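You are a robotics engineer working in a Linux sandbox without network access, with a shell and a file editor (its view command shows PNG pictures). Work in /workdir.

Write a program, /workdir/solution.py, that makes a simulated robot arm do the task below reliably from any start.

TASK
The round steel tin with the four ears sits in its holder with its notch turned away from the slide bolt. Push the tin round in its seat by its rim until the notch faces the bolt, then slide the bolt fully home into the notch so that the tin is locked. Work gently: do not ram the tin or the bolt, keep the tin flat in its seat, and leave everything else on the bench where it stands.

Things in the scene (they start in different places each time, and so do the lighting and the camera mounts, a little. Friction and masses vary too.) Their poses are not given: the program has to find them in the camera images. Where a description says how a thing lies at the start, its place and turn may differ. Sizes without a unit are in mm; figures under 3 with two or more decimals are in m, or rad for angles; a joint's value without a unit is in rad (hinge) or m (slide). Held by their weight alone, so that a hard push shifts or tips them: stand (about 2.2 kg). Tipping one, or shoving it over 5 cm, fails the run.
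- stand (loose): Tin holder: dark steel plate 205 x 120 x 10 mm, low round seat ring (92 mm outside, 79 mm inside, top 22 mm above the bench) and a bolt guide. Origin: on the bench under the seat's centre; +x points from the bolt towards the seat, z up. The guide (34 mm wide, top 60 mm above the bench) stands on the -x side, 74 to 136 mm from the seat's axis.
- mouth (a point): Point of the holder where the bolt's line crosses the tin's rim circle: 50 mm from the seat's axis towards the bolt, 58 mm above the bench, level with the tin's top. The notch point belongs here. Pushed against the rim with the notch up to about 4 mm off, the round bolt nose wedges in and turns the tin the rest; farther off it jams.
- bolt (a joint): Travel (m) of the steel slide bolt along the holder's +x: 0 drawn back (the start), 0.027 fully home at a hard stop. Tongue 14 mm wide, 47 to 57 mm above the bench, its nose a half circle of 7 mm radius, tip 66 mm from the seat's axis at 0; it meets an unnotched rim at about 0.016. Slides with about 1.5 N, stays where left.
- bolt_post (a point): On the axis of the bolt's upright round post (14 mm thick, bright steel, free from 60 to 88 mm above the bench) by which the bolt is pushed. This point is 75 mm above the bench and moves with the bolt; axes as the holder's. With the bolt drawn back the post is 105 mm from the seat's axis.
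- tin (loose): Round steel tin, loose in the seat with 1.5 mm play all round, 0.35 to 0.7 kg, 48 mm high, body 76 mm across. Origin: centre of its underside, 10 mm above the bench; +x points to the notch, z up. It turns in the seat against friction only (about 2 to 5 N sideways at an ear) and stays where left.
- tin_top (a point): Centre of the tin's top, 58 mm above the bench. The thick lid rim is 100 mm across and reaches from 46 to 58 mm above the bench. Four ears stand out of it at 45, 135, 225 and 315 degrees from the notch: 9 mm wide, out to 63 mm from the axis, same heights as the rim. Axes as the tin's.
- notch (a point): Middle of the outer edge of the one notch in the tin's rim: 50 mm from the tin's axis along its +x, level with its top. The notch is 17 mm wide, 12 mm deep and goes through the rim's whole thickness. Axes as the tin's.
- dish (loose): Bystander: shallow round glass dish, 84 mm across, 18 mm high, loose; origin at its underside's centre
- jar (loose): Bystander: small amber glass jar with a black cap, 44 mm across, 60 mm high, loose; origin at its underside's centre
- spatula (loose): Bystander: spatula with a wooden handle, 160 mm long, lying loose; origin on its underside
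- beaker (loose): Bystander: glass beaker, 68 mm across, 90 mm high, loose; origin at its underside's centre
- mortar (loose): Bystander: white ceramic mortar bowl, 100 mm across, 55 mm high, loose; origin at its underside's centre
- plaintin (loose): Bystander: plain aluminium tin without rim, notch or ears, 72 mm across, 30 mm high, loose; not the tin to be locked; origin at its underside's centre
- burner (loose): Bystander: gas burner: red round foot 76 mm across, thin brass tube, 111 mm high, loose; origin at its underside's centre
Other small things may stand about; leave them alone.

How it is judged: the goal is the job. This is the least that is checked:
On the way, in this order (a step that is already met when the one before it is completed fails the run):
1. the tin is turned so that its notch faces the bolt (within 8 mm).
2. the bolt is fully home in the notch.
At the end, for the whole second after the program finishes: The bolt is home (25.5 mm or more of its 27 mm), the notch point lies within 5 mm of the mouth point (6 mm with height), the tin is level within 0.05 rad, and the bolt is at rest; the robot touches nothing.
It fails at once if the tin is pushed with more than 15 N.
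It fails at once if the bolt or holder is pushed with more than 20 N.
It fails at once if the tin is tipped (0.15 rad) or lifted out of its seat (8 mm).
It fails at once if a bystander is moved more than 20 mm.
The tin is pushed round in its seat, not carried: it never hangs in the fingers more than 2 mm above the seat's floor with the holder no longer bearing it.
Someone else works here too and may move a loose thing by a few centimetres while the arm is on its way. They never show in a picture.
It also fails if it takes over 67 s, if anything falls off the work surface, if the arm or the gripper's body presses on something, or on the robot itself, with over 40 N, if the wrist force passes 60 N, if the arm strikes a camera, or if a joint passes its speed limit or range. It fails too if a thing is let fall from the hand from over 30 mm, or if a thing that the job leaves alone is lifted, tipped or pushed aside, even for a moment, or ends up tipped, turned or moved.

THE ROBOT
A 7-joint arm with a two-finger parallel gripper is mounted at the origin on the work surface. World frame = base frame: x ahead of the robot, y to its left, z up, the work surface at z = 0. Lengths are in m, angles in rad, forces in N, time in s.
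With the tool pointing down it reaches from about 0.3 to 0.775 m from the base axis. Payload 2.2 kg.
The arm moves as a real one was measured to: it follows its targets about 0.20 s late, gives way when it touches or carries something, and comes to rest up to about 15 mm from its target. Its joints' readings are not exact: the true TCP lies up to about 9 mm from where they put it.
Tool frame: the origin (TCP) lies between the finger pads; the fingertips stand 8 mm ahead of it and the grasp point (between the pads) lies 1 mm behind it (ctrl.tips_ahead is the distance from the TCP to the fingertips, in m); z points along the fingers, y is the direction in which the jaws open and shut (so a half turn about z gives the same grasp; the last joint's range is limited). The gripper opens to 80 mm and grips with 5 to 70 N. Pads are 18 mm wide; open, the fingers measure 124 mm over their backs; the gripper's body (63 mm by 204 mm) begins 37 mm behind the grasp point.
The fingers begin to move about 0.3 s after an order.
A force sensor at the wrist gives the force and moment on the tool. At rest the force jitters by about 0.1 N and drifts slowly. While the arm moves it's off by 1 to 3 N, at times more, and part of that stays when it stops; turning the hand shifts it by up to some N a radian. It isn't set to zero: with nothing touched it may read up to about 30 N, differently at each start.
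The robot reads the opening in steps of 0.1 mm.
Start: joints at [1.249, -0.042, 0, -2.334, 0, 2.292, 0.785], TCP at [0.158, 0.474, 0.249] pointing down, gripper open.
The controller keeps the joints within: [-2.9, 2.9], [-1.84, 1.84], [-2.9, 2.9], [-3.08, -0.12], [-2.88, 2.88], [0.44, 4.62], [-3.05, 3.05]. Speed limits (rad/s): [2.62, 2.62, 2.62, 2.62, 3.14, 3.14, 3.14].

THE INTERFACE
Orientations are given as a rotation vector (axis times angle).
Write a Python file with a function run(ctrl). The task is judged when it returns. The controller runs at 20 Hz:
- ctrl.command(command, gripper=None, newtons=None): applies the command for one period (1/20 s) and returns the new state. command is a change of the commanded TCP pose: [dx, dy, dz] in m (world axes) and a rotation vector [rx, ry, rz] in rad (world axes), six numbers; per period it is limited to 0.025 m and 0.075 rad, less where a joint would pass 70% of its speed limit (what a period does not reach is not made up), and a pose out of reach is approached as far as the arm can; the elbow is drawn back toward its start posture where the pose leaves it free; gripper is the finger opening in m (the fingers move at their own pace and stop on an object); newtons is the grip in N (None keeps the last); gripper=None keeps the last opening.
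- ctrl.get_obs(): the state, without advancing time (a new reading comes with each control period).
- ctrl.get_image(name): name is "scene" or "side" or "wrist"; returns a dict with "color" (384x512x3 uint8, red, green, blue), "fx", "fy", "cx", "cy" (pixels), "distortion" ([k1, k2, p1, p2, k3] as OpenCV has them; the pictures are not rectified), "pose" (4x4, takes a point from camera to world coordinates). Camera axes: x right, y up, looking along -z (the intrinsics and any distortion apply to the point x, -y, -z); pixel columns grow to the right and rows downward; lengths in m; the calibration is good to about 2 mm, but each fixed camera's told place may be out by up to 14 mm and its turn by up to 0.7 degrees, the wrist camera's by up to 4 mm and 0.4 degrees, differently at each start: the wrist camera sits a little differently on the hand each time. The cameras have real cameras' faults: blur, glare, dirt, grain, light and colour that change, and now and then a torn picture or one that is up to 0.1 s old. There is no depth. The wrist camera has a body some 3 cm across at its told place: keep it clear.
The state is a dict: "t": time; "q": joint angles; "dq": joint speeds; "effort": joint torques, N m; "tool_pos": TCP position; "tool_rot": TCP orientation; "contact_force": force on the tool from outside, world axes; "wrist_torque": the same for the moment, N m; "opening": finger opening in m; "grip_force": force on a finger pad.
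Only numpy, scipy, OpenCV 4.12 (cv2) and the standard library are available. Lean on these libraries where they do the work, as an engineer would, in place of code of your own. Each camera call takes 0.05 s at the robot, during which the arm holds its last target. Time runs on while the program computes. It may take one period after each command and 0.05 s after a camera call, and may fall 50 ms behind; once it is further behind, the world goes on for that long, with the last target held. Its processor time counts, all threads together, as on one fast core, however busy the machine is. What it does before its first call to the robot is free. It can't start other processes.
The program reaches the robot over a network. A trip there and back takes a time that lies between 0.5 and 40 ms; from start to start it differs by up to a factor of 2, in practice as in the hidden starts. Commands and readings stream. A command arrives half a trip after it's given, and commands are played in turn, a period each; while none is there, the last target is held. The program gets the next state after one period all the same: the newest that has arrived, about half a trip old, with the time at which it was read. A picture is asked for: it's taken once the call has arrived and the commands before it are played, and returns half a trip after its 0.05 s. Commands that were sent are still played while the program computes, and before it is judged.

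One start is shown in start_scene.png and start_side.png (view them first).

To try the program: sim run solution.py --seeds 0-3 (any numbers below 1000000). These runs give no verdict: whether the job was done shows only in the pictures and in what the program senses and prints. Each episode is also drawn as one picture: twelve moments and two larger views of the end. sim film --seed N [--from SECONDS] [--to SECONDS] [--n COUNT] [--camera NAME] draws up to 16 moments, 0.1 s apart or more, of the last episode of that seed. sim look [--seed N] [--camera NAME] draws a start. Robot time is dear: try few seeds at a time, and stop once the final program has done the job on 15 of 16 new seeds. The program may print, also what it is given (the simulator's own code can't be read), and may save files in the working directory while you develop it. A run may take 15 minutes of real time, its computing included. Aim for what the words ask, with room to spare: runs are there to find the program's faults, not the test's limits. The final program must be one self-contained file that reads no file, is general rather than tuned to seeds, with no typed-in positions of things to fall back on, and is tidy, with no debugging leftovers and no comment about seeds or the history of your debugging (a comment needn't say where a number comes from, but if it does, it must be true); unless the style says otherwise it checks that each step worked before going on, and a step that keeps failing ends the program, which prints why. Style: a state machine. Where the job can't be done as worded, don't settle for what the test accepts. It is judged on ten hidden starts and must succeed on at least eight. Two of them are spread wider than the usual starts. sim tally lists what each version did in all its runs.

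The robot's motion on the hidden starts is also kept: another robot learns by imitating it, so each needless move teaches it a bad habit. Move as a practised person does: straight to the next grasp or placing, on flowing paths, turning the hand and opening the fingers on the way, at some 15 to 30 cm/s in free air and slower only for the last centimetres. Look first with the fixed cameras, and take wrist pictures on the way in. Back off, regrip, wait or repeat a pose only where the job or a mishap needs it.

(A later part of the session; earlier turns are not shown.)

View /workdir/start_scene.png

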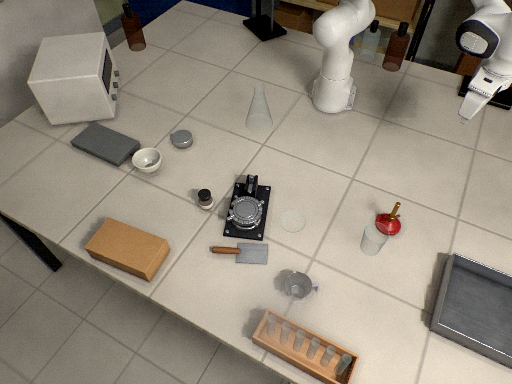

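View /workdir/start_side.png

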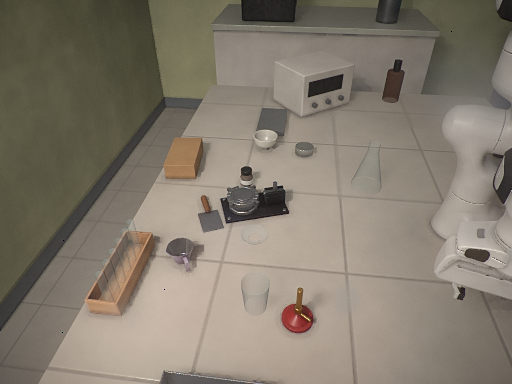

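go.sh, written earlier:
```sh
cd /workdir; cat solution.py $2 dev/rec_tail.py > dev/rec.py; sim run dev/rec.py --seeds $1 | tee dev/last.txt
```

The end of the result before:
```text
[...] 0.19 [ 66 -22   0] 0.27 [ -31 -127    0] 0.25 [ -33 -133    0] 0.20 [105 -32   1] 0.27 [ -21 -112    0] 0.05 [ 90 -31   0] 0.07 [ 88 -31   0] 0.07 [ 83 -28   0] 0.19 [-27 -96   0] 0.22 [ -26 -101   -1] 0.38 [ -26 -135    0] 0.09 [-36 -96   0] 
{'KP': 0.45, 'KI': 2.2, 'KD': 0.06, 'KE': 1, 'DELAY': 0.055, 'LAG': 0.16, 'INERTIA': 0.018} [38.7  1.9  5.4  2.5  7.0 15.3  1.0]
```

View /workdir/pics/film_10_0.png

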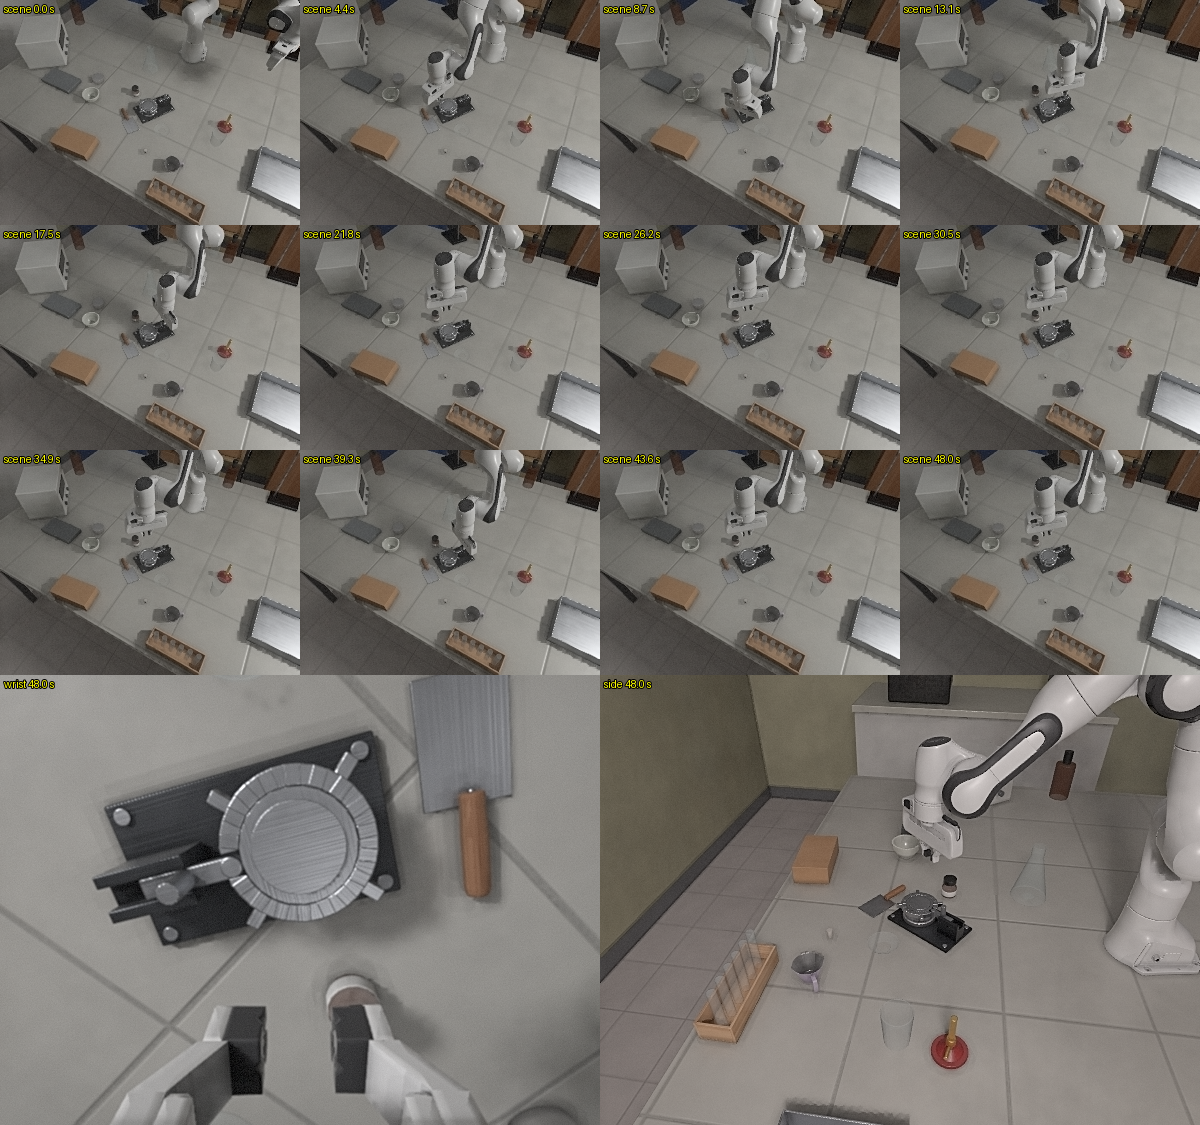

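```bash
cd /workdir; sed -i 's/NEARLY_HOME = 0.0245 /NEARLY_HOME = 0.0235 /; s/hidden)) > 0.55 else/hidden)) > 0.38 else/' solution.py
cat > dev/sum.py <<'E'
import sys;sys.path.insert(0,'/workdir/dev')
from show import *
import itertools,re
keys=sys.argv[1:] or re.findall(r'rec (\d+)',open('/workdir/dev/last.txt').read());rows=[]
for k in keys:
    R=pickle.load(open(f'/workdir/data/r_{k}.pkl','rb'));S=R['shots'];P=R['steps'];good=[s for s in S if not s['misses']]
    tt=[s for s in P if s['st']=='turn_tin']
    print('==',k,'mount',R['shift']*1e3,'holder',(good[-1]['x']*U)[:4],'coarse off',((good[0]['x']-S[0]['x0'])*U)[[0,1,3]],'first-last',((good[-1]['x']-good[0]['x'])*U)[[0,1,3]],'stroke',P[-1]['stroke'] and np.degrees(P[-1]['stroke']))
    print('  ',' '.join('%s@%.1f'%(n,next(g)['obs']['t']) for n,g in itertools.groupby(P,lambda s:s['st'])),'end %.1f'%P[-1]['obs']['t'])
    print('   minq %.2f'%min(max(f[1] for f in s['fits']) for s in S[S.index(good[0]) if good[0] is S[0] else [s is good[0] for s in S].index(True):] if s['fits']),'misses',[round(s['obs']['t'],1) for s in S if s['misses']],'ev',(S[-1]['ev']*100).astype(int),end=' ')
    if tt:
        p=np.array([spin(s['pose'][:3]-s['x'][:3],-s['x'][3])-[*s['x'][6:8],.008] for s in tt])*1e3;r=np.hypot(*p[:,:2].T);F=np.array([s['obs']['contact_force'] for s in tt])
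        print('turn0 %.0f r %.1f-%.1f z %.1f-%.1f F %.1f'%(np.degrees(tt[0]['x'][8]),r.min(),r.max(),p[:,2].min(),p[:,2].max(),np.linalg.norm(F-F[0],axis=1).max()),end=' ')
        e=[s for s in P if s['st']=='straddle_ear' and s['pose'][2]-.008-s['x'][2]<.060]
        d=np.array([spin(spin(s['pose'][:3]-s['x'][:3],-s['x'][3])-[*s['x'][6:8],0],-s['x'][8]-s['stroke'][0])[:2]+[HAND_R,0] for s in e])*1e3;print('entry in %.1f side %.1f'%(d[:,0].max(),abs(d[:,1]).max()))
    rp=[s for s in S if s['st']=='reach_post'];sb=[s for s in P if s['st']=='slide_bolt']
    off=lambda x:1e3*(x[7]-.044*np.sin(x[8]))
    if sb: print('   notch off: by pad %.1f seen %.1f end %.1f'%(off(rp[0]['x0']),off(rp[-1]['x']),off(S[-1]['x'])),'bolt0 %.1f hand %.1f seen'%(rp[-1]['x'][9]*1e3,spin(sb[-1]['pose'][:3]-sb[-1]['x'][:3],-sb[-1]['x'][3])[0]*1e3+121),np.array([s['x'][9] for s in S[-5:]])*1e3)
    pick=lambda st,i:([s for s in S if s['st']==st] or [S[-1]])[i]
    rows.append(np.hstack([draw(R,pick('approach',-1)),draw(R,pick('turn_tin',-1)),draw(R,pick('reach_post',-1)),draw(R,S[-1],False)]))
for i in range(0,len(rows),4): cv2.imwrite(f'/workdir/dev/s{i//4}.png',np.vstack(rows[i:i+4]))
E
bash dev/go.sh 3-6; python dev/sum.py
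```

View /workdir/dev/s0.png

```text
seed 3: ran (16.26 s, 0.22 s of it while the program computed)
  peaks (forces smoothed over 0.04 s; joint_speed as a share of its limit): {'wrist_N': 7.71, 'joint_speed': 0.35}
  printed:
    Tin locked: the bolt is seen at 26.5 mm.
    rec 50294
seed 4: ran (16.36 s, 0.21 s of it while the program computed)
  peaks (forces smoothed over 0.04 s; joint_speed as a share of its limit): {'wrist_N': 7.32, 'joint_speed': 0.49}
  printed:
    Tin locked: the bolt is seen at 26.1 mm.
    rec 17459
seed 5: ran (31.12 s, 0.22 s of it while the program computed)
  peaks (forces smoothed over 0.04 s; joint_speed as a share of its limit): {'wrist_N': 8.31, 'joint_speed': 0.45}
  printed:
    SLIDE_BOLT did not work: the bolt does not reach its stop
    SLIDE_BOLT did not work: the bolt does not reach its stop
    Tin locked: the bolt is seen at 26.9 mm.
    rec 66070
seed 6: ran (17.45 s, 0.25 s of it while the program computed)
  peaks (forces smoothed over 0.04 s; joint_speed as a share of its limit): {'wrist_N': 8.48, 'joint_speed': 0.36}
  printed:
    Tin locked: the bolt is seen at 26.1 mm.
    rec 33
seed 3 drawn, picture: /workdir/pics/film_14_3.png
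seed 4 drawn, picture: /workdir/pics/film_14_4.png
seed 5 drawn, picture: /workdir/pics/film_14_5.png
seed 6 drawn, picture: /workdir/pics/film_14_6.png
4 run
== 50294 mount [ 0.3 -0.3  1.3] holder [610.4 -22.0   3.3   5.4] coarse off [ 5.1  1.9 -0.8] first-last [-0.7  2.0  1.2] stroke [ 135.0 -180.0    0.0]
   approach@0.5 straddle_ear@3.4 turn_tin@5.4 ease_off@8.8 reach_post@9.1 slide_bolt@11.6 withdraw@13.9 end 14.9
   minq 0.72 misses [] ev [80  0  0  0] turn0 86 r 62.8-64.2 z 48.7-51.2 F 2.5 entry in -1.0 side 1.5
   notch off: by pad 1.8 seen -1.4 end -1.3 bolt0 -0.2 hand 26.6 seen [26.5 26.4 26.5 26.6 26.5]
== 17459 mount [-0.1 -0.2 -3.3] holder [599.9 -78.9   2.6 -28.8] coarse off [14.0 -5.2 -1.2] first-last [-0.1  2.3  0.9] stroke [45.0  0.0  0.0]
   approach@0.5 straddle_ear@3.5 turn_tin@5.7 ease_off@9.3 reach_post@9.6 slide_bolt@11.7 withdraw@14.0 end 15.0
   minq 0.66 misses [] ev [86  0  0  1] turn0 90 r 62.5-65.4 z 47.3-51.0 F 2.2 entry in -0.9 side 0.9
   notch off: by pad 1.0 seen 1.8 end 0.8 bolt0 -0.1 hand 26.9 seen [26.8 26.7 26.4 26.1 26.1]
== 66070 mount [-1.7 -1.0 -2.5] holder [809.3 -25.5   6.4 -18.3] coarse off [10.4  0.9 -1.5] first-last [112.9 -30.4  -2.4] stroke [45.0  0.0  0.0]
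   approach@0.5 straddle_ear@2.9 turn_tin@5.1 ease_off@7.5 reach_post@7.8 slide_bolt@10.0 rise@17.1 reach_post@17.8 slide_bolt@18.5 rise@25.6 reach_post@26.2 slide_bolt@27.0 withdraw@28.7 end 29.8
   minq 0.57 misses [] ev [145   3   1   2] turn0 54 r 62.1-63.8 z 46.4-51.0 F 2.5 entry in 0.8 side 2.0
   notch off: by pad 0.0 seen 0.3 end 0.1 bolt0 27.4 hand 29.1 seen [27.4 27.6 27.2 27.4 26.9]
== 33 mount [ 0.5 -1.4  2.6] holder [683.6  54.6   5.2  -9.0] coarse off [ 4.0 -4.0 -0.3] first-last [-0.4  2.6  0.8] stroke [ 135.0 -180.0    0.0]
   approach@0.5 straddle_ear@3.0 turn_tin@5.0 ease_off@9.9 reach_post@10.2 slide_bolt@12.7 withdraw@15.1 end 16.1
   minq 0.52 misses [9.2] ev [81  3  1  0] turn0 134 r 61.5-63.9 z 46.7-52.1 F 3.2 entry in -0.8 side 1.3
   notch off: by pad 1.4 seen -0.3 end -0.5 bolt0 -0.2 hand 26.3 seen [26.2 26.2 26.2 26.2 26.1]
```

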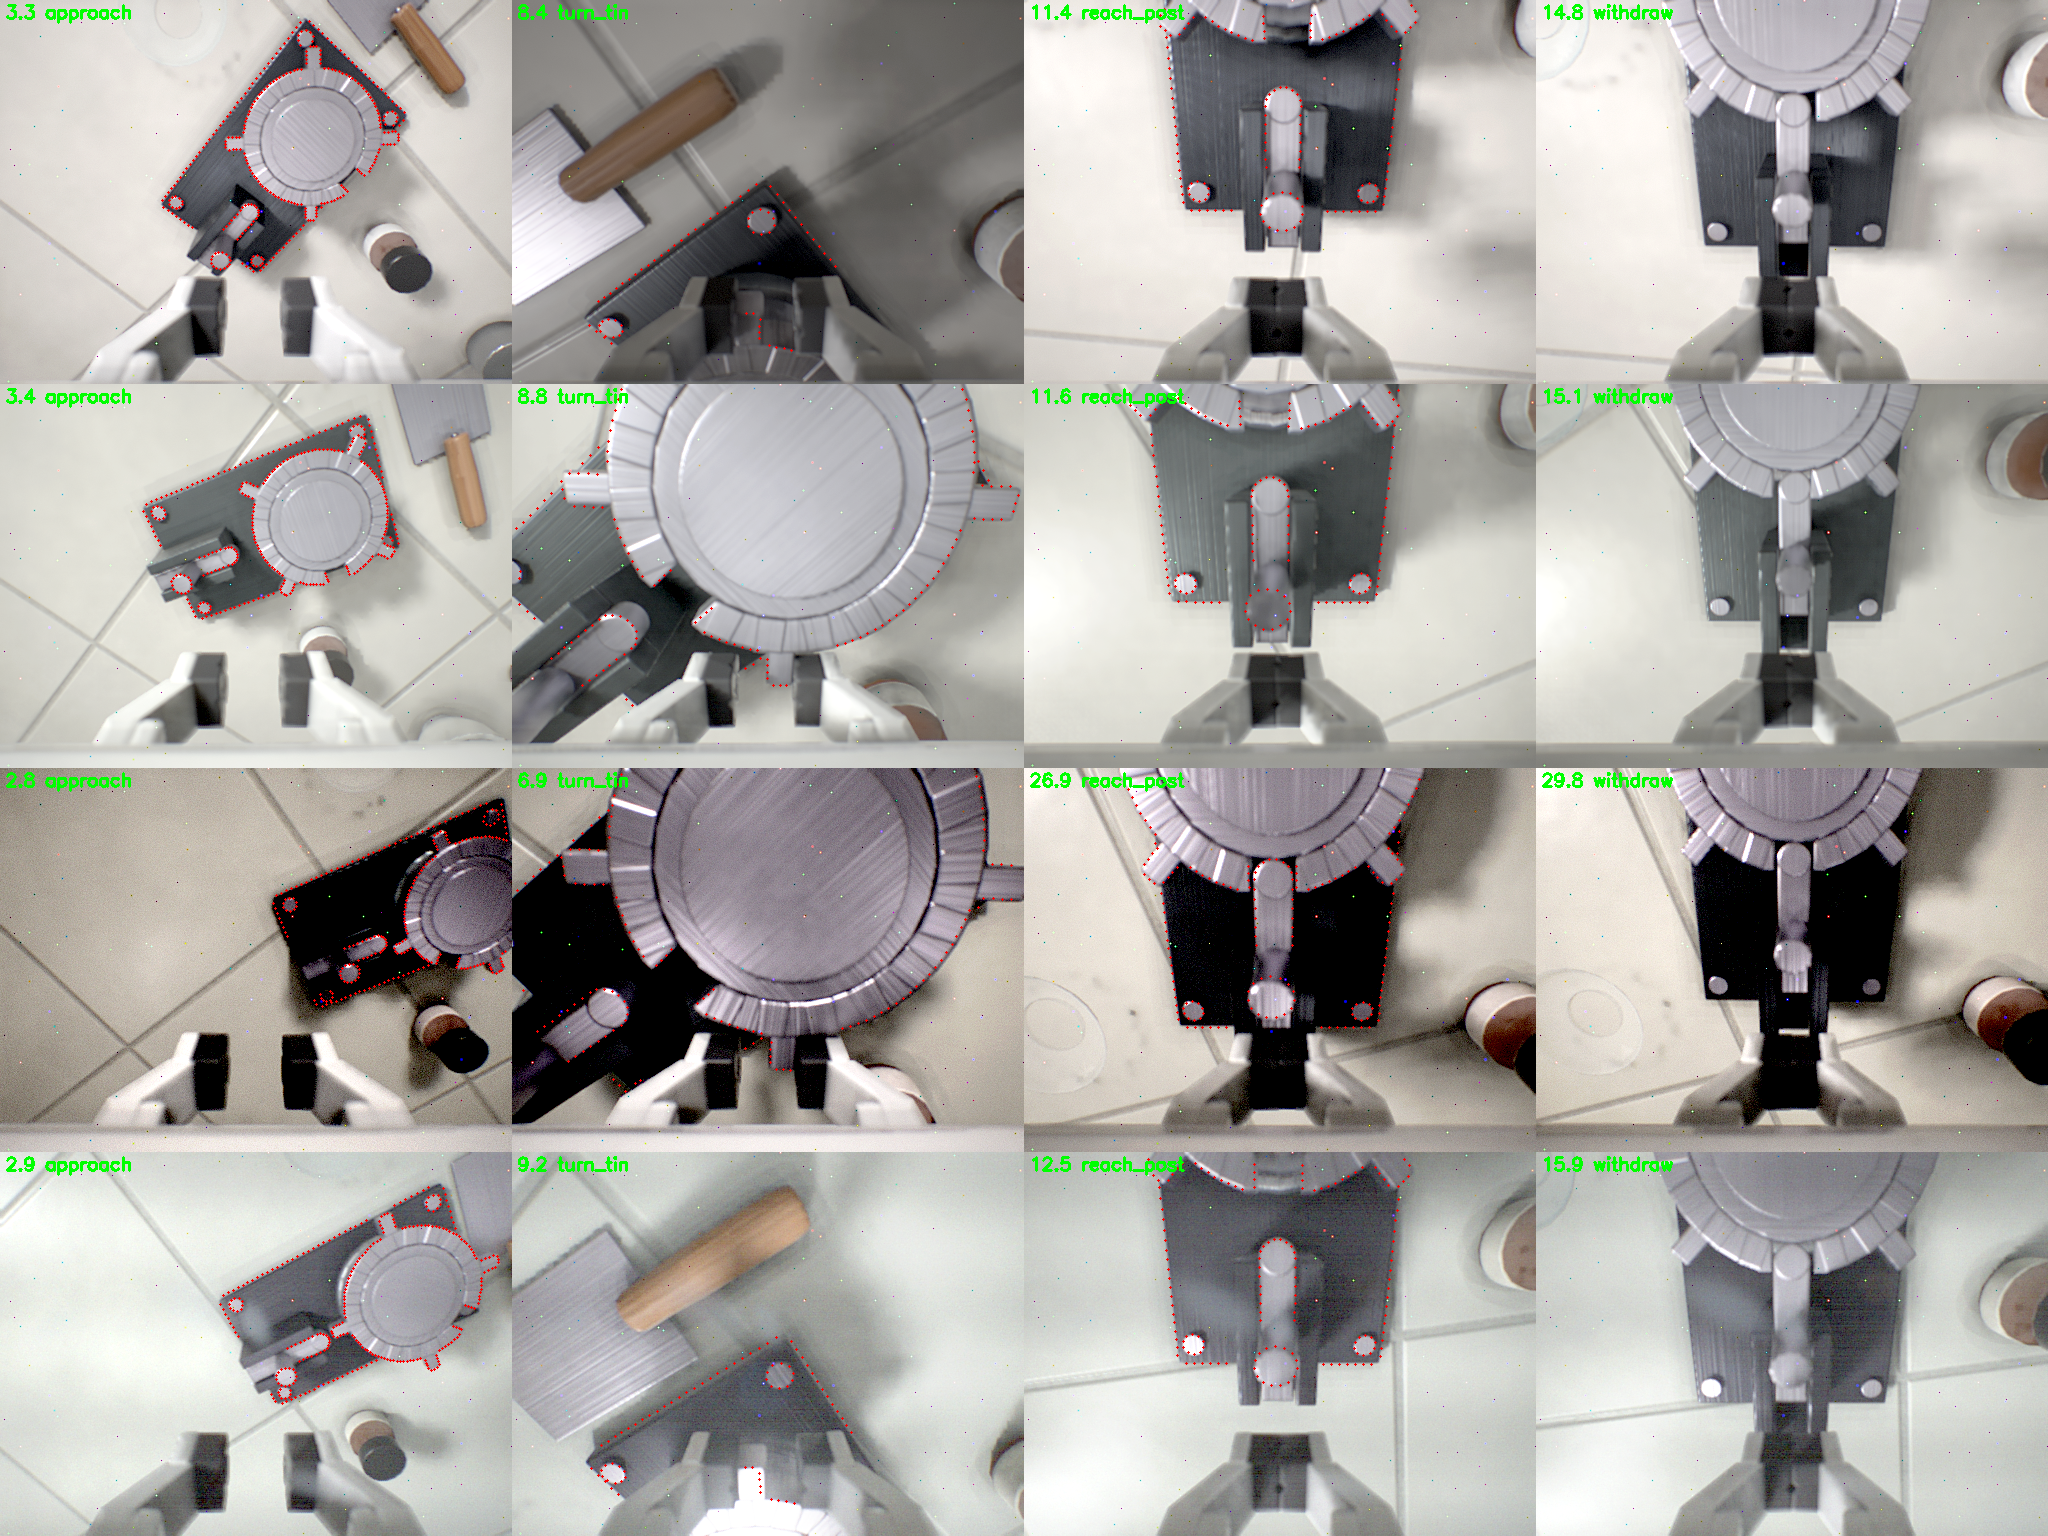

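```bash
cd /workdir; cat > dev/t13.py <<'E'
import sys;sys.path.insert(0,'dev')
from show import *
for k in sys.argv[1:]:
    R=pickle.load(open(f'data/r_{k}.pkl','rb'));sb=[s for s in R['steps'] if s['st'] in('slide_bolt','withdraw')][:52];x=sb[0]['x']
    print(k);print(' '.join('%.1f:%.1f'%(spin(s['pose'][:3]-x[:3],-x[3])[0]*1e3+121,-spin(s['obs']['contact_force']-sb[0]['obs']['contact_force'],-x[3])[0]) for s in sb))
E
python dev/t13.py 66070 50294 17459 33; python dev/show.py 50294 1 | awk '$1>8.2 && $1<11.7' | cut -c1-150;  python dev/show.py 33 0 | cut -c1-150
```

```text
66070
-10.2:-0.0 -9.5:-0.5 -7.7:-0.6 -6.8:-0.3 -5.8:-0.5 -4.5:-0.3 -3.1:-0.3 0.2:2.1 1.5:1.5 2.8:1.4 4.2:1.3 5.6:1.4 8.6:1.0 9.9:1.0 11.1:1.4 12.3:1.9 13.5:1.3 16.1:0.8 17.1:0.6 18.0:1.1 18.8:0.9 19.6:1.4 21.6:1.2 22.5:1.6 23.3:1.6 24.1:1.1 24.8:2.0 25.2:2.7 25.2:3.1 25.2:3.8 25.2:4.4 25.3:4.6 25.4:4.6 25.7:4.7 26.2:4.1 26.9:4.6 27.7:4.0 29.4:5.0 30.1:4.2 30.7:4.3 31.2:4.2 31.7:4.3 32.9:4.3 33.5:4.4 34.0:4.5 34.4:4.6 35.0:4.8 36.2:4.3 36.8:4.7 37.3:4.5 37.7:4.6 38.2:4.7
50294
-10.7:-0.0 -8.2:0.2 -7.4:0.8 -6.6:0.5 -5.7:-0.3 -4.4:-0.5 -0.5:1.8 0.9:2.1 2.1:2.1 3.2:2.3 4.4:2.2 7.6:2.2 8.9:1.8 10.1:2.4 11.3:2.1 12.4:1.8 15.1:1.8 16.1:1.8 17.1:2.2 17.9:2.3 18.8:1.8 20.8:1.9 21.6:2.0 22.4:2.3 23.1:1.8 23.9:2.3 25.6:2.4 26.0:2.9 26.1:3.4 26.1:3.0 26.1:3.8 26.2:4.6 26.2:4.6 26.2:5.5 26.2:6.1 26.2:6.3 26.3:7.7 26.3:7.3 25.9:2.1 25.5:0.6 24.7:0.8 20.4:0.9 18.3:0.2 16.5:0.3 15.7:0.6 15.6:0.5 16.0:0.5 16.2:-0.2 16.2:0.2 15.9:0.8 15.4:0.2 14.2:0.7
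17459
-8.0:-0.0 -7.4:-0.2 -7.1:-0.0 -6.1:0.4 -5.2:0.1 -4.1:0.1 -2.6:0.0 -0.7:1.9 2.7:2.1 4.1:2.1 5.3:1.6 6.7:1.6 8.0:2.0 10.9:2.2 12.0:2.1 13.1:2.0 14.2:2.4 15.2:2.0 17.6:1.9 18.5:2.1 19.2:1.8 20.0:2.1 20.7:2.5 22.6:2.0 23.5:2.1 24.2:2.2 25.0:2.7 25.6:2.3 26.1:3.0 26.1:3.1 26.2:3.9 26.2:4.5 26.2:4.9 26.2:5.5 26.3:5.7 26.3:6.6 26.3:7.3 26.4:6.4 25.5:0.0 24.7:0.0 23.7:-0.4 22.4:0.5 20.7:0.5 16.2:0.2 15.1:0.3 14.7:0.6 14.8:0.4 15.0:0.4 14.7:-0.2 14.5:-0.1 14.3:-0.2 14.1:0.4
33
-10.8:-0.0 -8.5:-0.3 -7.6:-0.6 -6.6:-0.9 -5.6:-0.2 -4.4:-1.0 -0.6:0.3 0.7:0.6 1.9:1.0 3.1:0.8 4.4:1.2 7.4:1.4 8.8:1.2 10.0:1.2 11.3:0.7 12.5:1.1 15.3:0.7 16.3:0.6 17.2:1.1 18.0:1.2 18.9:1.5 20.9:1.2 21.8:0.9 22.6:1.1 23.4:1.0 24.1:1.1 25.7:1.4 26.1:2.9 26.1:2.2 26.1:2.7 26.1:3.1 26.1:3.9 26.2:4.3 26.2:4.8 26.2:5.5 26.2:5.8 26.3:6.8 26.3:7.2 26.4:5.0 26.2:1.4 25.9:-1.2 23.9:-0.9 22.3:-1.0 20.5:-0.3 18.6:-0.4 17.1:0.2 16.2:-1.2 16.3:-0.9 16.0:-0.9 15.4:-0.8 14.7:-0.9 14.5:-0.8
 8.24 turn_tin [ 46.2 -42.2  49.1] r 63.3 yaw -36 v 17 err [0.7 1.2 1.3] F [ 0.5 -0.2 -0.4] [ 8.0 -0.1]
 8.29 turn_tin [ 45.6 -42.7  49.1] r 63.2 yaw -37 v 15 err [0.7 1.2 1.3] F [0.5 0.1 0.4] [ 6.9 -0.1]
 8.41 turn_tin [ 44.2 -44.4  49.5] r 63.5 yaw -40 v 12 err [0.7 0.3 1.2] F [ 1.4 -0.6 -0.4] [ 4.9 -0.1]
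 8.46 turn_tin [ 43.7 -44.8  49.6] r 63.4 yaw -40 v 12 err [0.7 0.2 1.1] F [ 0.9  0.0 -0.4] [ 4.3 -0.1]
 8.51 turn_tin [ 43.3 -45.0  49.6] r 63.3 yaw -41 v 12 err [0.7 0.1 1.1] F [ 1.3 -0.1 -0.7] [ 3.8 -0.1]
 8.56 turn_tin [ 43.0 -45.0  49.7] r 63.1 yaw -41 v 11 err [ 0.7 -0.0  1.0] F [ 1.3  0.4 -1.0] [ 3.4 -0.1]
 8.61 turn_tin [ 42.7 -45.1  49.7] r 63.0 yaw -42 v 11 err [ 0.8 -0.4  0.8] F [ 1.1  0.4 -0.9] [ 3.1 -0.1]
 8.66 turn_tin [ 42.4 -45.2  49.8] r 62.9 yaw -42 v 11 err [ 0.9 -0.7  0.7] F [ 0.7  0.7 -0.6] [ 2.9 -0.1]
 8.71 turn_tin [ 42.0 -45.5  49.7] r 62.8 yaw -43 v 11 err [ 0.9 -0.8  0.6] F [ 1.0  0.6 -0.4] [ 2.6 -0.1]
 8.76 turn_tin [ 41.5 -46.0  49.7] r 62.8 yaw -44 v 11 err [ 0.8 -0.8  0.6] F [ 0.5  0.6 -0.0] [ 2.2 -0.1]
 8.81 ease_off [ 40.8 -46.7  49.7] r 62.9 yaw -45 v 30 err [0.0 0.0 0.0] F [ 0.9 -0.0  0.2] [ 1.5 -0.1]
 8.86 ease_off [ 40.0 -47.6  49.7] r 63.0 yaw -45 v 20 err [-0.0  0.9 -0.0] F [ 0.6 -0.4 -0.5] [ 0.6 -0.1]
 8.91 ease_off [ 39.7 -48.1  49.6] r 63.2 yaw -45 v 6 err [-0.1  2.2  0.0] F [ 1.0 -0.9  0.1] [-0.5 -0.1]
 8.96 ease_off [ 39.7 -47.6  49.4] r 62.9 yaw -45 v 1 err [-0.2  3.1  0.1] F [ 1.2 -0.7 -0.5] [-1.0 -0.1]
 9.01 ease_off [ 40.2 -46.2  49.3] r 62.1 yaw -44 v 1 err [0.2 3.2 0.4] F [ 1.2 -0.7 -0.8] [-1.0 -0.1]
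 9.06 ease_off [ 41.1 -44.3  49.4] r 61.3 yaw -44 v 0 err [0.9 2.4 0.5] F [ 0.1  0.2 -0.6] [-1.0 -0.1]
 9.11 reach_po [ 42.1 -42.6  49.8] r 60.7 yaw -44 v 30 err [1.6 0.9 0.4] F [ 0.7  0.3 -0.7] [-1.0 -0.1]
 9.22 reach_po [ 43.6 -41.7  51.0] r 61.3 yaw -45 v 78 err [ 2.3 -1.8 -0.2] F [-0.1 -0.2 -0.1] [-1.3 -0.1]
 9.27 reach_po [ 44.0 -42.4  51.4] r 62.0 yaw -45 v 108 err [ 1.9 -2.0 -0.7] F [-0.1 -0.5 -0.3] [-1.3 -0.1]
 9.32 reach_po [ 44.1 -43.6  51.8] r 62.9 yaw -46 v 125 err [ 1.2 -1.7 -0.6] F [ 0.6 -1.0 -0.5] [-1.3 -0.1]
 9.37 reach_po [ 43.8 -44.8  52.4] r 63.5 yaw -45 v 116 err [ 0.3 -0.9  0.5] F [ 0.0 -0.9 -0.9] [-1.3 -0.1]
 9.42 reach_po [ 43.4 -45.6  54.0] r 63.9 yaw -45 v 106 err [-0.3  0.2  2.4] F [-0.4 -1.1 -1.1] [-1.3 -0.1]
 9.53 reach_po [ 43.5 -46.3  64.3] r 64.4 yaw -45 v 102 err [-0.8  1.3  6.2] F [ 0.4 -1.2  0.3] [-1.2 -0.1]
 9.58 reach_po [ 44.3 -45.8  70.4] r 64.7 yaw -45 v 109 err [-0.9  0.9  5.4] F [ 0.6 -1.2  0.9] [-1.2 -0.1]
 9.63 reach_po [ 45.1 -45.4  76.7] r 64.9 yaw -45 v 125 err [-1.2 -0.1  4.1] F [-0.1 -0.7  0.2] [-1.2 -0.1]
 9.68 reach_po [ 45.4 -45.0  82.8] r 64.9 yaw -45 v 146 err [-1.9 -1.2  2.8] F [ 1.4 -0.8  1.1] [-1.2 -0.1]
 9.73 reach_po [ 44.4 -44.6  88.0] r 63.9 yaw -44 v 168 err [-2.8 -2.2  1.6] F [ 1.8 -0.5  0.7] [-1.2 -0.1]
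 9.85 reach_po [ 35.9 -41.7  97.3] r 56.0 yaw -41 v 203 err [-4.9 -3.2  1.9] F [ 1.7 -0.9  0.6] [-0.9 -0.1]
 9.90 reach_po [ 30.6 -40.7  99.5] r 52.0 yaw -39 v 222 err [-3.9 -2.3  2.9] F [ 1.1 -0.9  0.7] [-0.9 -0.1]
 9.95 reach_po [ 25.3 -40.0 101.5] r 48.3 yaw -38 v 237 err [-3.6 -1.6  4.0] F [ 1.6 -0.4  0.2] [-0.9 -0.1]
10.00 reach_po [ 19.2 -38.9 103.3] r 44.5 yaw -35 v 245 err [-4.7 -1.2  5.0] F [ 1.2 -0.7 -1.6] [-0.9 -0.1]
10.05 reach_po [ 12.2 -37.5 105.0] r 40.5 yaw -33 v 229 err [-6.6 -1.0  5.8] F [ 1.3  0.8 -1.0] [-0.9 -0.1]
10.16 reach_po [ -8.7 -30.6 106.4] r 32.5 yaw -26 v 213 err [-12.0  -1.0   5.7] F [ 0.2 -0.8 -1.5] [-0.1 -0.1]
10.21 reach_po [-19.3 -27.3 106.6] r 33.8 yaw -23 v 188 err [-11.1  -0.8   5.5] F [ 0.3 -0.4 -0.1] [-0.1 -0.1]
10.26 reach_po [-29.5 -24.2 106.7] r 38.4 yaw -20 v 173 err [-10.3  -0.8   5.1] F [ 1.8 -1.5  1.3] [-0.1 -0.1]
10.31 reach_po [-40.2 -21.2 106.5] r 45.5 yaw -18 v 159 err [-10.1  -0.9   4.5] F [-1.4 -2.2  0.3] [-0.1 -0.1]
10.36 reach_po [-50.5 -18.7 106.1] r 53.8 yaw -16 v 144 err [-9.4 -0.8  4.1] F [-0.8 -1.3 -0.5] [-0.1 -0.1]
10.47 reach_po [-72.4 -12.5 104.0] r 72.9 yaw -11 v 131 err [-8.4  0.3  3.4] F [-1.2 -0.4 -1.5] [ 0.5 -0.1]
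10.53 reach_po [-80.4 -10.6 104.1] r 80.5 yaw -9 v 108 err [-6.6  0.5  3.2] F [-1.5 -0.5 -0.5] [ 0.5 -0.1]
10.57 reach_po [-87.2  -8.9 104.4] r 87.1 yaw -7 v 95 err [-5.4  0.7  2.8] F [-0.1 -0.4 -1.1] [ 0.5 -0.1]
10.62 reach_po [-93.4  -7.3 105.0] r 93.1 yaw -6 v 82 err [-5.0  0.7  2.3] F [-0.5 -1.6 -2.3] [ 0.5 -0.1]
10.68 reach_po [-99.1  -5.9 105.6] r 98.6 yaw -5 v 70 err [-4.5  0.5  1.8] F [-0.9 -0.6 -1.4] [ 0.5 -0.1]
10.79 reach_po [-112.0   -4.9  105.5] r 110.7 yaw -2 v 57 err [-3.6  0.1  0.9] F [-1.1  0.2 -0.9] [ 0.9 -0.0]
10.84 reach_po [-116.1   -4.1  105.9] r 114.8 yaw -1 v 53 err [-2.5 -0.2  0.6] F [-0.4  0.2 -1.0] [ 0.9 -0.0]
10.89 reach_po [-119.5   -3.4  106.3] r 118.2 yaw -1 v 64 err [-1.5 -0.3  0.5] F [-0.2 -0.6 -1.1] [ 0.9 -0.0]
10.94 reach_po [-122.5   -2.6  106.6] r 121.1 yaw -1 v 82 err [-0.9 -0.3  0.5] F [-0.2 -0.7 -0.2] [ 0.9 -0.0]
10.99 reach_po [-125.0   -1.8  106.7] r 123.7 yaw -0 v 98 err [-0.3 -0.3  0.3] F [ 0.4 -0.9 -0.0] [ 0.9 -0.0]
11.10 reach_po [-129.6    0.2  104.5] r 128.4 yaw 0 v 92 err [ 0.5 -0.7 -1.5] F [ 0.5 -0.4 -0.3] [ 0.9 -0.1]
11.15 reach_po [-131.6    1.2  102.5] r 130.4 yaw 0 v 72 err [ 1.0 -1.2 -1.6] F [ 0.0 -0.8 -0.6] [ 0.9 -0.1]
11.20 reach_po [-133.3    1.8  100.2] r 132.0 yaw 0 v 60 err [ 2.1 -1.6 -2.1] F [0.2 0.5 0.6] [ 0.9 -0.1]
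11.25 reach_po [-134.4    2.1   97.2] r 133.2 yaw 0 v 49 err [ 3.3 -2.0 -3.1] F [-0.7  0.5  0.1] [ 0.9 -0.1]
11.30 reach_po [-135.0    2.0   93.6] r 133.8 yaw 0 v 39 err [ 4.2 -2.0 -3.8] F [-0.6 -0.7 -1.0] [ 0.9 -0.1]
11.42 reach_po [-135.3    0.9   83.7] r 134.1 yaw 0 v 30 err [ 5.2 -1.3 -3.5] F [ 0.2 -0.6 -0.4] [ 0.9 -0.2]
11.47 reach_po [-134.8    0.5   80.0] r 133.7 yaw 0 v 17 err [ 5.3 -0.9 -2.4] F [-0.9 -0.5 -1.0] [ 0.9 -0.2]
11.52 reach_po [-134.1    0.3   77.0] r 132.9 yaw 0 v 12 err [ 5.1 -0.6 -1.4] F [-0.0 -0.3 -0.8] [ 0.9 -0.2]
11.57 reach_po [-133.0    0.1   74.7] r 131.8 yaw 0 v 8 err [ 4.5 -0.3 -0.6] F [-0.5  0.1 -0.4] [ 0.9 -0.2]
11.62 slide_bo [-131.7    0.0   73.1] r 130.6 yaw 0 v 30 err [ 3.6 -0.2 -0.1] F [ 0.4 -0.5 -0.6] [ 0.9 -0.2]
 8.36 turn_tin [608.5 -21.8   1.7   5.0   0.1   0.0  -0.2   1.0   6.0  -0.1] ['0.77/0.1'] [38  0  1  0] 0 [ -26 -136] 7
 9.17 reach_po [608.4 -21.6   1.3   5.2   0.0  -0.0  -0.3   1.0  -1.3  -0.1] ['0.78/0.1', '0.28/0.4'] [38  0  1  0] 0 [ -26 -137] 32
 9.48 reach_po [608.7 -21.1   1.0   5.2   0.1   0.0  -0.3   1.0  -1.2  -0.1] ['0.77/0.1', '0.28/0.4'] [38  0  1  0] 0 [ -26 -137] 18
 9.80 reach_po [609.1 -22.2  -0.0   5.2  -0.1  -0.3  -0.3   1.0  -0.9  -0.1] ['0.80/0.1', '0.28/0.5'] [38  0  1  0] 0 [ -27 -136] 37
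10.11 reach_po [609.8 -23.1   0.5   5.2   0.2  -0.5  -0.4   0.8  -0.1  -0.1] ['0.75/0.6', '0.77/0.6'] [38  0  0  0] 0 [ -27 -135] 34
10.43 reach_po [609.1 -23.6   1.8   5.7   0.5  -0.5  -0.6   0.2   0.5  -0.1] ['0.71/1.0', '0.72/1.0'] [68  0  0  0] 0 [ -27 -134] 56
10.74 reach_po [610.2 -22.3   3.0   5.3  -0.5  -0.7  -1.4  -0.6   0.9  -0.0] ['0.76/0.5', '0.79/0.5'] [80  0  0  0] 0 [ -28 -136] 40
11.05 reach_po [610.5 -22.3   3.1   5.3  -0.6  -0.4  -1.3  -0.7   0.9  -0.1] ['0.77/0.3', '0.77/0.3'] [80  0  0  0] 0 [ -28 -136] 24
11.37 reach_po [610.5 -22.0   3.3   5.3  -0.5  -0.3  -1.1  -0.7   0.9  -0.2] ['0.76/0.2', '0.24/0.9'] [80  0  0  0] 0 [ -28 -136] 43
11.68 slide_bo [610.5 -21.6   3.5   5.3  -0.4  -0.3  -1.0  -0.8   0.6  -0.5] ['0.74/0.2'] [80  0  0  0] 0 [ -28 -136] 7
[ 0.5 -1.4  2.6] None (np.float64(2.356194490192345), -3.141592653589793, np.float64(0.0))
 2.69 approach [684.0  52.0   6.2  -9.8  -0.2  -0.7   0.3   1.1 -47.3  -0.1] ['0.76/0.7'] [7 0 0 0] 0 [ -69 -123] 39
 2.91 approach [684.1  51.8   6.4  -9.7  -0.3  -0.6   0.4   1.0 133.3  -0.2] ['0.75/1.0', '0.75/1.0'] [47  0  4  0] 0 [ -69 -122] 72
 3.23 straddle [684.3  51.9   6.1  -9.5  -0.4  -0.5   0.4   1.0 133.4  -0.2] ['0.78/1.0', '0.79/1.0'] [81  0  4  0] 0 [ -69 -122] 47
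 3.53 straddle [683.9  52.5   5.5  -9.4  -0.5  -0.4   0.3   0.9 133.2  -0.2] ['0.77/1.0', '0.78/1.0'] [81  0  3  0] 0 [ -70 -128] 57
 3.85 straddle [682.9  52.7   5.0  -9.5  -0.7  -0.4   0.2   0.7 133.2  -0.2] ['0.77/0.6', '0.77/0.6'] [81  0  2  0] 0 [ -69 -128] 44
 4.17 straddle [682.5  52.7   4.0  -9.4  -0.3  -0.3   0.1   0.8 133.6  -0.2] ['0.77/0.1', '0.26/0.6'] [81  0  2  0] 0 [ -69 -128] 44
 4.47 straddle [682.3  52.7   3.2  -9.4  -0.3  -0.3   0.1   0.8 133.8  -0.2] ['0.75/0.1', '0.20/0.4'] [81  0  2  0] 0 [ -68 -128] 38
 4.79 straddle [682.1  52.6   2.9  -9.5  -0.1  -0.2   0.1   0.7 133.9  -0.2] ['0.76/0.1', '0.19/0.4'] [81  0  2  0] 0 [ -68 -127] 37
 5.11 turn_tin [682.2  52.7   3.0  -9.5  -0.0  -0.0   0.0   0.7 134.6  -0.2] ['0.78/0.1'] [81  0  2  0] 0 [ -68 -128] 3
 5.42 turn_tin [682.1  52.7   2.8  -9.5  -0.1   0.0  -0.0   0.8 134.8  -0.2] ['0.78/0.1'] [81  0  2  0] 0 [ -68 -128] 5
 5.73 turn_tin [681.9  52.7   2.7  -9.4  -0.0   0.0  -0.1   0.8 129.3  -0.2] ['0.76/0.1'] [81  0  2  0] 0 [ -68 -128] 6
 6.04 turn_tin [681.6  52.9   2.7  -9.3   0.0   0.0  -0.2   0.7 118.1  -0.2] ['0.74/0.1'] [81  0  2  0] 0 [ -68 -128] 9
 6.36 turn_tin [681.3  53.0   2.4  -9.2   0.0  -0.1  -0.2   0.6 104.5  -0.2] ['0.75/0.1'] [81  0  2  0] 0 [ -68 -127] 7
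 6.67 turn_tin [680.4  53.5   2.6  -9.3   0.1   0.2  -0.3   0.4  93.2  -0.2] ['0.75/0.1'] [81  0  2  0] 0 [ -66 -128] 5
 6.98 turn_tin [679.6  54.1   2.5  -9.3  -0.0   0.4  -0.1   0.4  82.6  -0.2] ['0.62/0.1'] [81  0  2  0] 0 [ -66 -128] 9
 7.30 turn_tin [680.4  52.8   2.2  -9.1  -0.3  -0.1  -0.1   0.5  74.1  -0.2] ['0.57/0.1'] [81  0  2  0] 0 [ -67 -127] 5
 7.62 turn_tin [680.3  52.5   2.2  -9.0   0.0  -0.1  -0.3   0.4  64.3  -0.2] ['0.57/0.1'] [81  0  2  0] 0 [ -67 -127] 5
 7.92 turn_tin [680.8  53.4   2.9  -9.0   0.2  -0.1  -0.1   0.3  53.1  -0.2] ['0.56/0.1'] [81  0  2  0] 0 [ -67 -128] 11
 8.24 turn_tin [681.0  53.6   3.3  -9.1   0.2  -0.1   0.0   0.2  43.3  -0.2] ['0.61/0.1'] [81  0  2  0] 0 [ -68 -128] 9
 8.56 turn_tin [681.3  53.8   3.3  -9.1   0.1  -0.1  -0.0   0.2  32.7  -0.2] ['0.60/0.1'] [81  0  2  0] 0 [ -68 -128] 6
 8.87 turn_tin [681.6  53.8   3.3  -9.1  -0.0  -0.1  -0.1   0.1  22.5  -0.2] ['0.56/0.1'] [81  0  2  0] 0 [ -68 -128] 3
 9.18 turn_tin [681.6  53.8   3.3  -9.1  -0.0  -0.1  -0.1   0.1  13.6  -0.2] ['0.52/0.1'] [81  0  2  0] 1 [ -68 -128] 5
10.30 reach_po [681.4  54.6   2.8  -9.1   0.3   0.3  -0.1   0.0  -2.1  -0.2] ['0.64/0.1', '0.14/0.6'] [81  0  2  0] 0 [ -68 -129] 39
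10.61 reach_po [681.5  55.1   2.2  -9.2   0.3   0.3  -0.1  -0.0  -2.1  -0.2] ['0.63/0.1', '0.22/0.5'] [81  0  2  0] 0 [ -68 -130] 32
10.93 reach_po [682.1  54.4   0.9  -9.1   0.0  -0.3  -0.0  -0.1  -2.1  -0.2] ['0.67/0.1', '0.16/0.7'] [81  0  2  0] 0 [ -68 -129] 28
11.24 reach_po [682.6  53.6   1.3  -9.0   0.1  -0.8  -0.1  -0.5  -1.4  -0.2] ['0.73/0.6', '0.73/0.6'] [81  0  1  0] 0 [ -69 -128] 46
11.55 reach_po [682.6  53.8   3.0  -8.8   0.3  -0.5  -0.2  -0.9  -1.2  -0.1] ['0.70/1.0', '0.71/0.9'] [88  3  1  0] 0 [ -70 -128] 67
11.87 reach_po [682.8  54.6   3.9  -8.9  -0.2  -0.7  -0.6  -0.8  -0.8  -0.2] ['0.74/0.5', '0.75/0.5'] [81  3  1  0] 0 [ -70 -129] 30
12.18 reach_po [683.2  54.6   4.3  -9.0  -0.3  -0.5  -0.6  -1.0  -0.8  -0.3] ['0.77/0.3', '0.77/0.3'] [81  3  1  0] 0 [ -70 -129] 23
12.49 reach_po [683.3  54.8   4.3  -9.0  -0.2  -0.3  -0.8  -1.1  -1.0  -0.2] ['0.69/0.2', '0.23/0.9'] [81  3  1  0] 0 [ -70 -129] 21
12.81 slide_bo [683.1  55.0   4.0  -9.0  -0.1  -0.3  -0.8  -1.2  -1.6   0.6] ['0.68/0.2'] [81  3  1  0] 0 [ -69 -129] 9
13.12 slide_bo [683.0  55.1   3.7  -9.0  -0.1  -0.2  -0.9  -1.2  -1.8   1.1] ['0.69/0.3'] [81  3  1  0] 0 [ -69 -129] 5
13.43 slide_bo [682.9  55.1   3.6  -8.9  -0.1  -0.3  -1.0  -1.3  -2.0   5.0] ['0.68/0.4'] [81  3  1  0] 0 [ -69 -129] 3
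13.75 slide_bo [682.8  55.1   3.9  -8.9  -0.1  -0.4  -1.0  -1.3  -1.9  13.0] ['0.67/0.4'] [81  3  1  0] 0 [ -69 -129] 3
14.07 slide_bo [682.9  55.0   4.1  -8.9  -0.1  -0.5  -1.1  -1.1  -1.5  21.5] ['0.70/0.4'] [81  3  1  0] 0 [ -70 -129] 5
14.38 slide_bo [683.5  55.0   4.6  -8.8  -0.1  -0.6  -0.9  -1.1  -0.9  24.2] ['0.71/0.5'] [81  3  1  0] 0 [ -70 -129] 6
14.69 slide_bo [683.2  54.9   5.1  -8.9  -0.1  -0.7  -1.0  -1.1  -0.9  26.2] ['0.73/0.5'] [81  3  1  0] 0 [ -70 -129] 7
15.01 slide_bo [683.2  54.8   5.3  -8.9  -0.1  -0.8  -1.1  -1.1  -1.0  26.2] ['0.73/0.5'] [81  3  1  0] 0 [ -70 -129] 10
15.32 withdraw [683.3  54.7   5.5  -9.0  -0.2  -0.8  -1.0  -1.3  -1.0  26.2] ['0.73/0.5'] [81  3  1  0] 0 [ -70 -129] 8
15.63 withdraw [683.2  54.9   5.4  -9.0  -0.1  -0.8  -1.1  -1.1  -1.0  26.2] ['0.68/0.4'] [81  3  1  0] 0 [ -70 -129] 6
15.94 withdraw [683.6  54.6   5.2  -9.0  -0.2  -0.7  -1.1  -1.2  -0.9  26.1] ['0.75/0.4'] [81  3  1  0] 0 [ -70 -129] 5
```

```bash
cd /workdir; PYTHONPATH=dev python - <<'E'
from ed import edit
s=open('solution.py').read()
def span(a,b): return s[s.index(a):s.index(b)]
edit((span('    def slide_bolt(self)','    # ---- poses'),'''    def slide_bolt(self):
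        """Pushes the post until the bolt meets its stop.

        A few newtons can slide the whole holder, so the stop is taken from a small rise over the
        bolt's own friction, and the last stretch is limited in length and does not follow the holder.
        """
        arm, forces, travels, sliding = self.arm, [], [], None
        for _ in self.within(5, "the bolt does not reach its stop"):
            along = np.r_[spin([1, 0, 0], self.tracker.x[YAW]), 0]
            travel, aim = ((pose - self.post_pose(0)) @ along for pose in (arm.pose, arm.ref))
            forces.append(-arm.force @ along[:3])
            travels.append(travel)
            if sliding is None or travel < RIM_TRAVEL:
                sliding = np.median(forces[-7:])
            rise, halted = forces[-1] - sliding, np.ptp(travels[-4:]) < 0.0004
            if travel > BOLT_TRAVEL + 0.002 or (travel > NEARLY_HOME and halted and rise > STOP_FORCE):
                return State.WITHDRAW
            if rise > JAM_FORCE - BOLT_FORCE:
                return State.WITHDRAW
            speed = np.interp(aim, [0.008, RIM_TRAVEL, 0.022, 0.026], [0.035, 0.02, 0.02, 0.012])
            self.step(speed * along + 3 * (self.post_pose(aim) - arm.ref), BOLT_FORCE * along[:3] * (aim > 0),
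                      SLIDE, look=travel < RIM_TRAVEL)

    def withdraw(self):
        """Draws back and up from the post, and confirms the lock from the pictures on the way."""
        tracker, arm, seen = self.tracker, self.arm, set()
        arm.relax()
        start, before = arm.pose, tracker.x[BOLT]
        goal = start + np.r_[spin([-0.012, 0, CLEAR_TIPS - POST_TIPS], tracker.x[YAW]), 0]
        for _ in self.within(5, "the wrist camera does not show the bolt"):
            seen |= {tracker.x[BOLT]} - {before}
            if arm.pose[2] > goal[2] - 0.004 and len(seen) >= 3:
                break
            speed = self.speed_towards(goal)
            speed[2] *= np.interp(np.hypot(*(arm.pose - start)[:2]), [0.0005, 0.002], [0, 1])
            self.step(speed, touching=SLIDE)
        travel = tracker.x[BOLT] = np.median(list(seen))
        if travel < NEARLY_HOME or abs(tracker.turn_left) > ALIGNED:
            raise Mishap(f"the bolt, seen at {1e3 * travel:.1f} mm, is not home in the notch")
        return State.DONE

'''),
("        self.stop_felt = False\n",""),
("= 2.5, 1.5, 6.0, 6.0, 10.0","= 2.2, 1.5, 2.0, 6.0, 10.0"),
("NEARLY_HOME = 0.0235 ","RIM_TRAVEL = 0.014                    # up to this travel the bolt cannot touch the rim\nNEARLY_HOME = 0.024  "),
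("POST_X + travel - BOLT_R - 0.009,","POST_X + travel - BOLT_R - 0.0095,"),
("STOPPING_TIME = 0.09","STOPPING_TIME = 0.17"),
("[0.05, 0.1], [1, 0.3]","[0.05, 0.09], [1, 0.15]"),
("    GOOD_FIT = 0.55\n","    TRACKED, FOUND = 0.45, 0.55  # share of edges that must match to keep hold, and to trust a fresh search\n"),
("fresh.rim_share > 0.4 and all(fresh.quality > fit.quality + 0.03 for fit in fits):","fresh.rim_share > 0.4 and fresh.quality > max([self.FOUND] + [fit.quality + 0.03 for fit in fits]):"),
("self.GOOD_FIT","self.TRACKED"),
('''        if self.locked:
            fits.append(self.fit(view, self.x, var''','''        guess = self.x.copy()
        if touching == SLIDE:
            travels = np.linspace(0, BOLT_TRAVEL, 28)
            guess[BOLT] = travels[np.argmax(sweep(view, guess, np.vstack([TONGUE_EDGES, POST_EDGES]), BOLT, travels, 3))]
        if self.locked:
            fits.append(self.fit(view, guess, var'''),
('''            pushed_to = way * max(way * pushed_to, way * pad)
''','''            if way * (pad - pushed_to) > 0:  # the push also shifts the tin against the side of its seat
                tracker.x[PLAY] += 0.15 * (spin([0, -0.9 * way * SEAT_PLAY, 0], pad)[:2] - tracker.x[PLAY])
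                pushed_to = pad
'''),
('''            if np.linalg.norm(arm.force - rest) > JAM_FORCE:
''','''            if np.linalg.norm(arm.force - rest) > JAM_FORCE or np.linalg.norm(tracker.x[:2] - stood) > 0.009:
'''),
('the tin takes too much force','the tin sticks in its seat'),
("way, rest = np.sign(wrap(tracker.turn_left - short)), arm.force.copy()","way, rest, stood = np.sign(wrap(tracker.turn_left - short)), arm.force.copy(), tracker.x[:2].copy()"),
("            goal = self.ear_pose(pushed_to, self.stroke.facing)\n","            goal = self.ear_pose(pushed_to, self.stroke.facing, radius=HAND_R + 0.0015)\n"),
("def ear_pose(self, angle, facing, way=0):","def ear_pose(self, angle, facing, way=0, radius=HAND_R):"),("spin([-HAND_R, -way","spin([-radius, -way"),
("    find_jar.q = np.mean(match * view.clear(cap[:, :3] + shift, hidden)), shift  #DEV\n",""),
)
E
cat > dev/t14.py <<'E'
import sys;sys.path.insert(0,'dev')
from show import *
import glob,types
rng=np.random.default_rng(0)
def tr(R,s,x):
    T=Tracker(types.SimpleNamespace(obs=s['obs']));T.mount=R['mount'];T.mount_shift=R['shift'];T.x=x.copy();T.locked=True;T.evidence[0]=2;T.looks+=3;T.update(s['shot'],s['touching']);return T
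for f in sorted(glob.glob('data/r_*')):
    R=pickle.load(open(f,'rb'));o=[]
    for s in R['shots']:
        if s['touching']==SLIDE: x=s['x0'].copy();x[BOLT]=0;o.append('%.1f/%.1f'%(s['x'][BOLT]*1e3,tr(R,s,x).x[BOLT]*1e3))
    print(f,*o[:12]);o=[]
    for s in R['shots'][:16]:
        if s['touching'] is None and not s['misses']:
            r=''
            for i in range(6):
                a=rng.uniform(0,6.3);x=s['x'].copy();x[:2]+=rng.uniform(.015,.05)*np.array([np.cos(a),np.sin(a)]);x[3]+=rng.uniform(-.2,.2)*(i%2);T=tr(R,s,x)
                r+='m' if T.misses else '.' if abs((T.x-s['x'])*U)[[0,1,2,3,8]].max()<2.5 else 'X'
            o.append('%d:%s'%(s['obs']['tool_pos'][2]*1e3,r))
    print('    moved',*o)
E
python dev/t14.py
```

```text
data/r_17459.pkl 0.4/0.6 1.8/2.0 8.5/20.7 17.8/18.1 23.7/23.7 26.7/26.6 26.8/26.8 26.7/26.7 26.4/26.2 26.1/26.0 26.1/5.1
    moved 212:....X. 207:...... 205:...... 204:...... 196:...... 167:...... 141:...... 115:...... 88:...... 72:...... 62:......
data/r_27121.pkl 0.8/0.9 0.9/0.9 6.7/7.0 14.9/15.0 20.9/21.0 25.5/25.6 27.7/27.7 27.7/27.7 27.8/27.7 27.8/27.7 27.7/27.6
    moved 205:...... 199:...... 172:...... 132:...... 100:mmmmmm 80:mmmmmm 71:mmmmmm 67:mmmmmm
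data/r_32025.pkl -0.2/0.0 4.1/7.9 19.9/20.1 25.0/25.0 27.0/27.0 27.0/27.0 26.8/26.8 26.3/26.2
    moved 188:...... 188:...... 193:...... 173:...... 129:...... 94:...... 76:...... 63:......
data/r_33.pkl 0.6/0.6 1.1/1.2 5.0/7.2 13.0/15.4 21.5/21.6 24.2/25.8 26.2/26.2 26.2/26.3 26.2/26.3 26.2/26.1 26.1/26.1
    moved 211:...... 206:...... 203:...... 179:...... 138:...... 102:mmmmmm 81:mmmmmm 69:mmmmmm
data/r_50294.pkl -0.5/-0.5 -0.7/-0.6 5.2/5.3 13.2/13.2 19.5/19.5 24.7/24.7 26.5/26.5 26.4/26.5 26.5/26.4 26.6/26.6 26.5/26.5
    moved 212:...... 207:...... 205:...... 204:...... 199:...... 173:...... 132:...... 99:mmmmmm 78:mmmmmm 67:mmmmmm
data/r_66070.pkl -0.4/-0.3 -0.6/-0.7 7.0/7.3 15.0/15.1 21.2/21.2 25.9/26.0 26.0/25.9 26.5/26.5 27.0/27.0 27.2/27.2 27.4/27.4 27.6/27.6
    moved 211:...... 204:...... 178:...... 142:...... 107:...... 82:...... 69:...... 60:X.X.X. 61:...... 71:......
```

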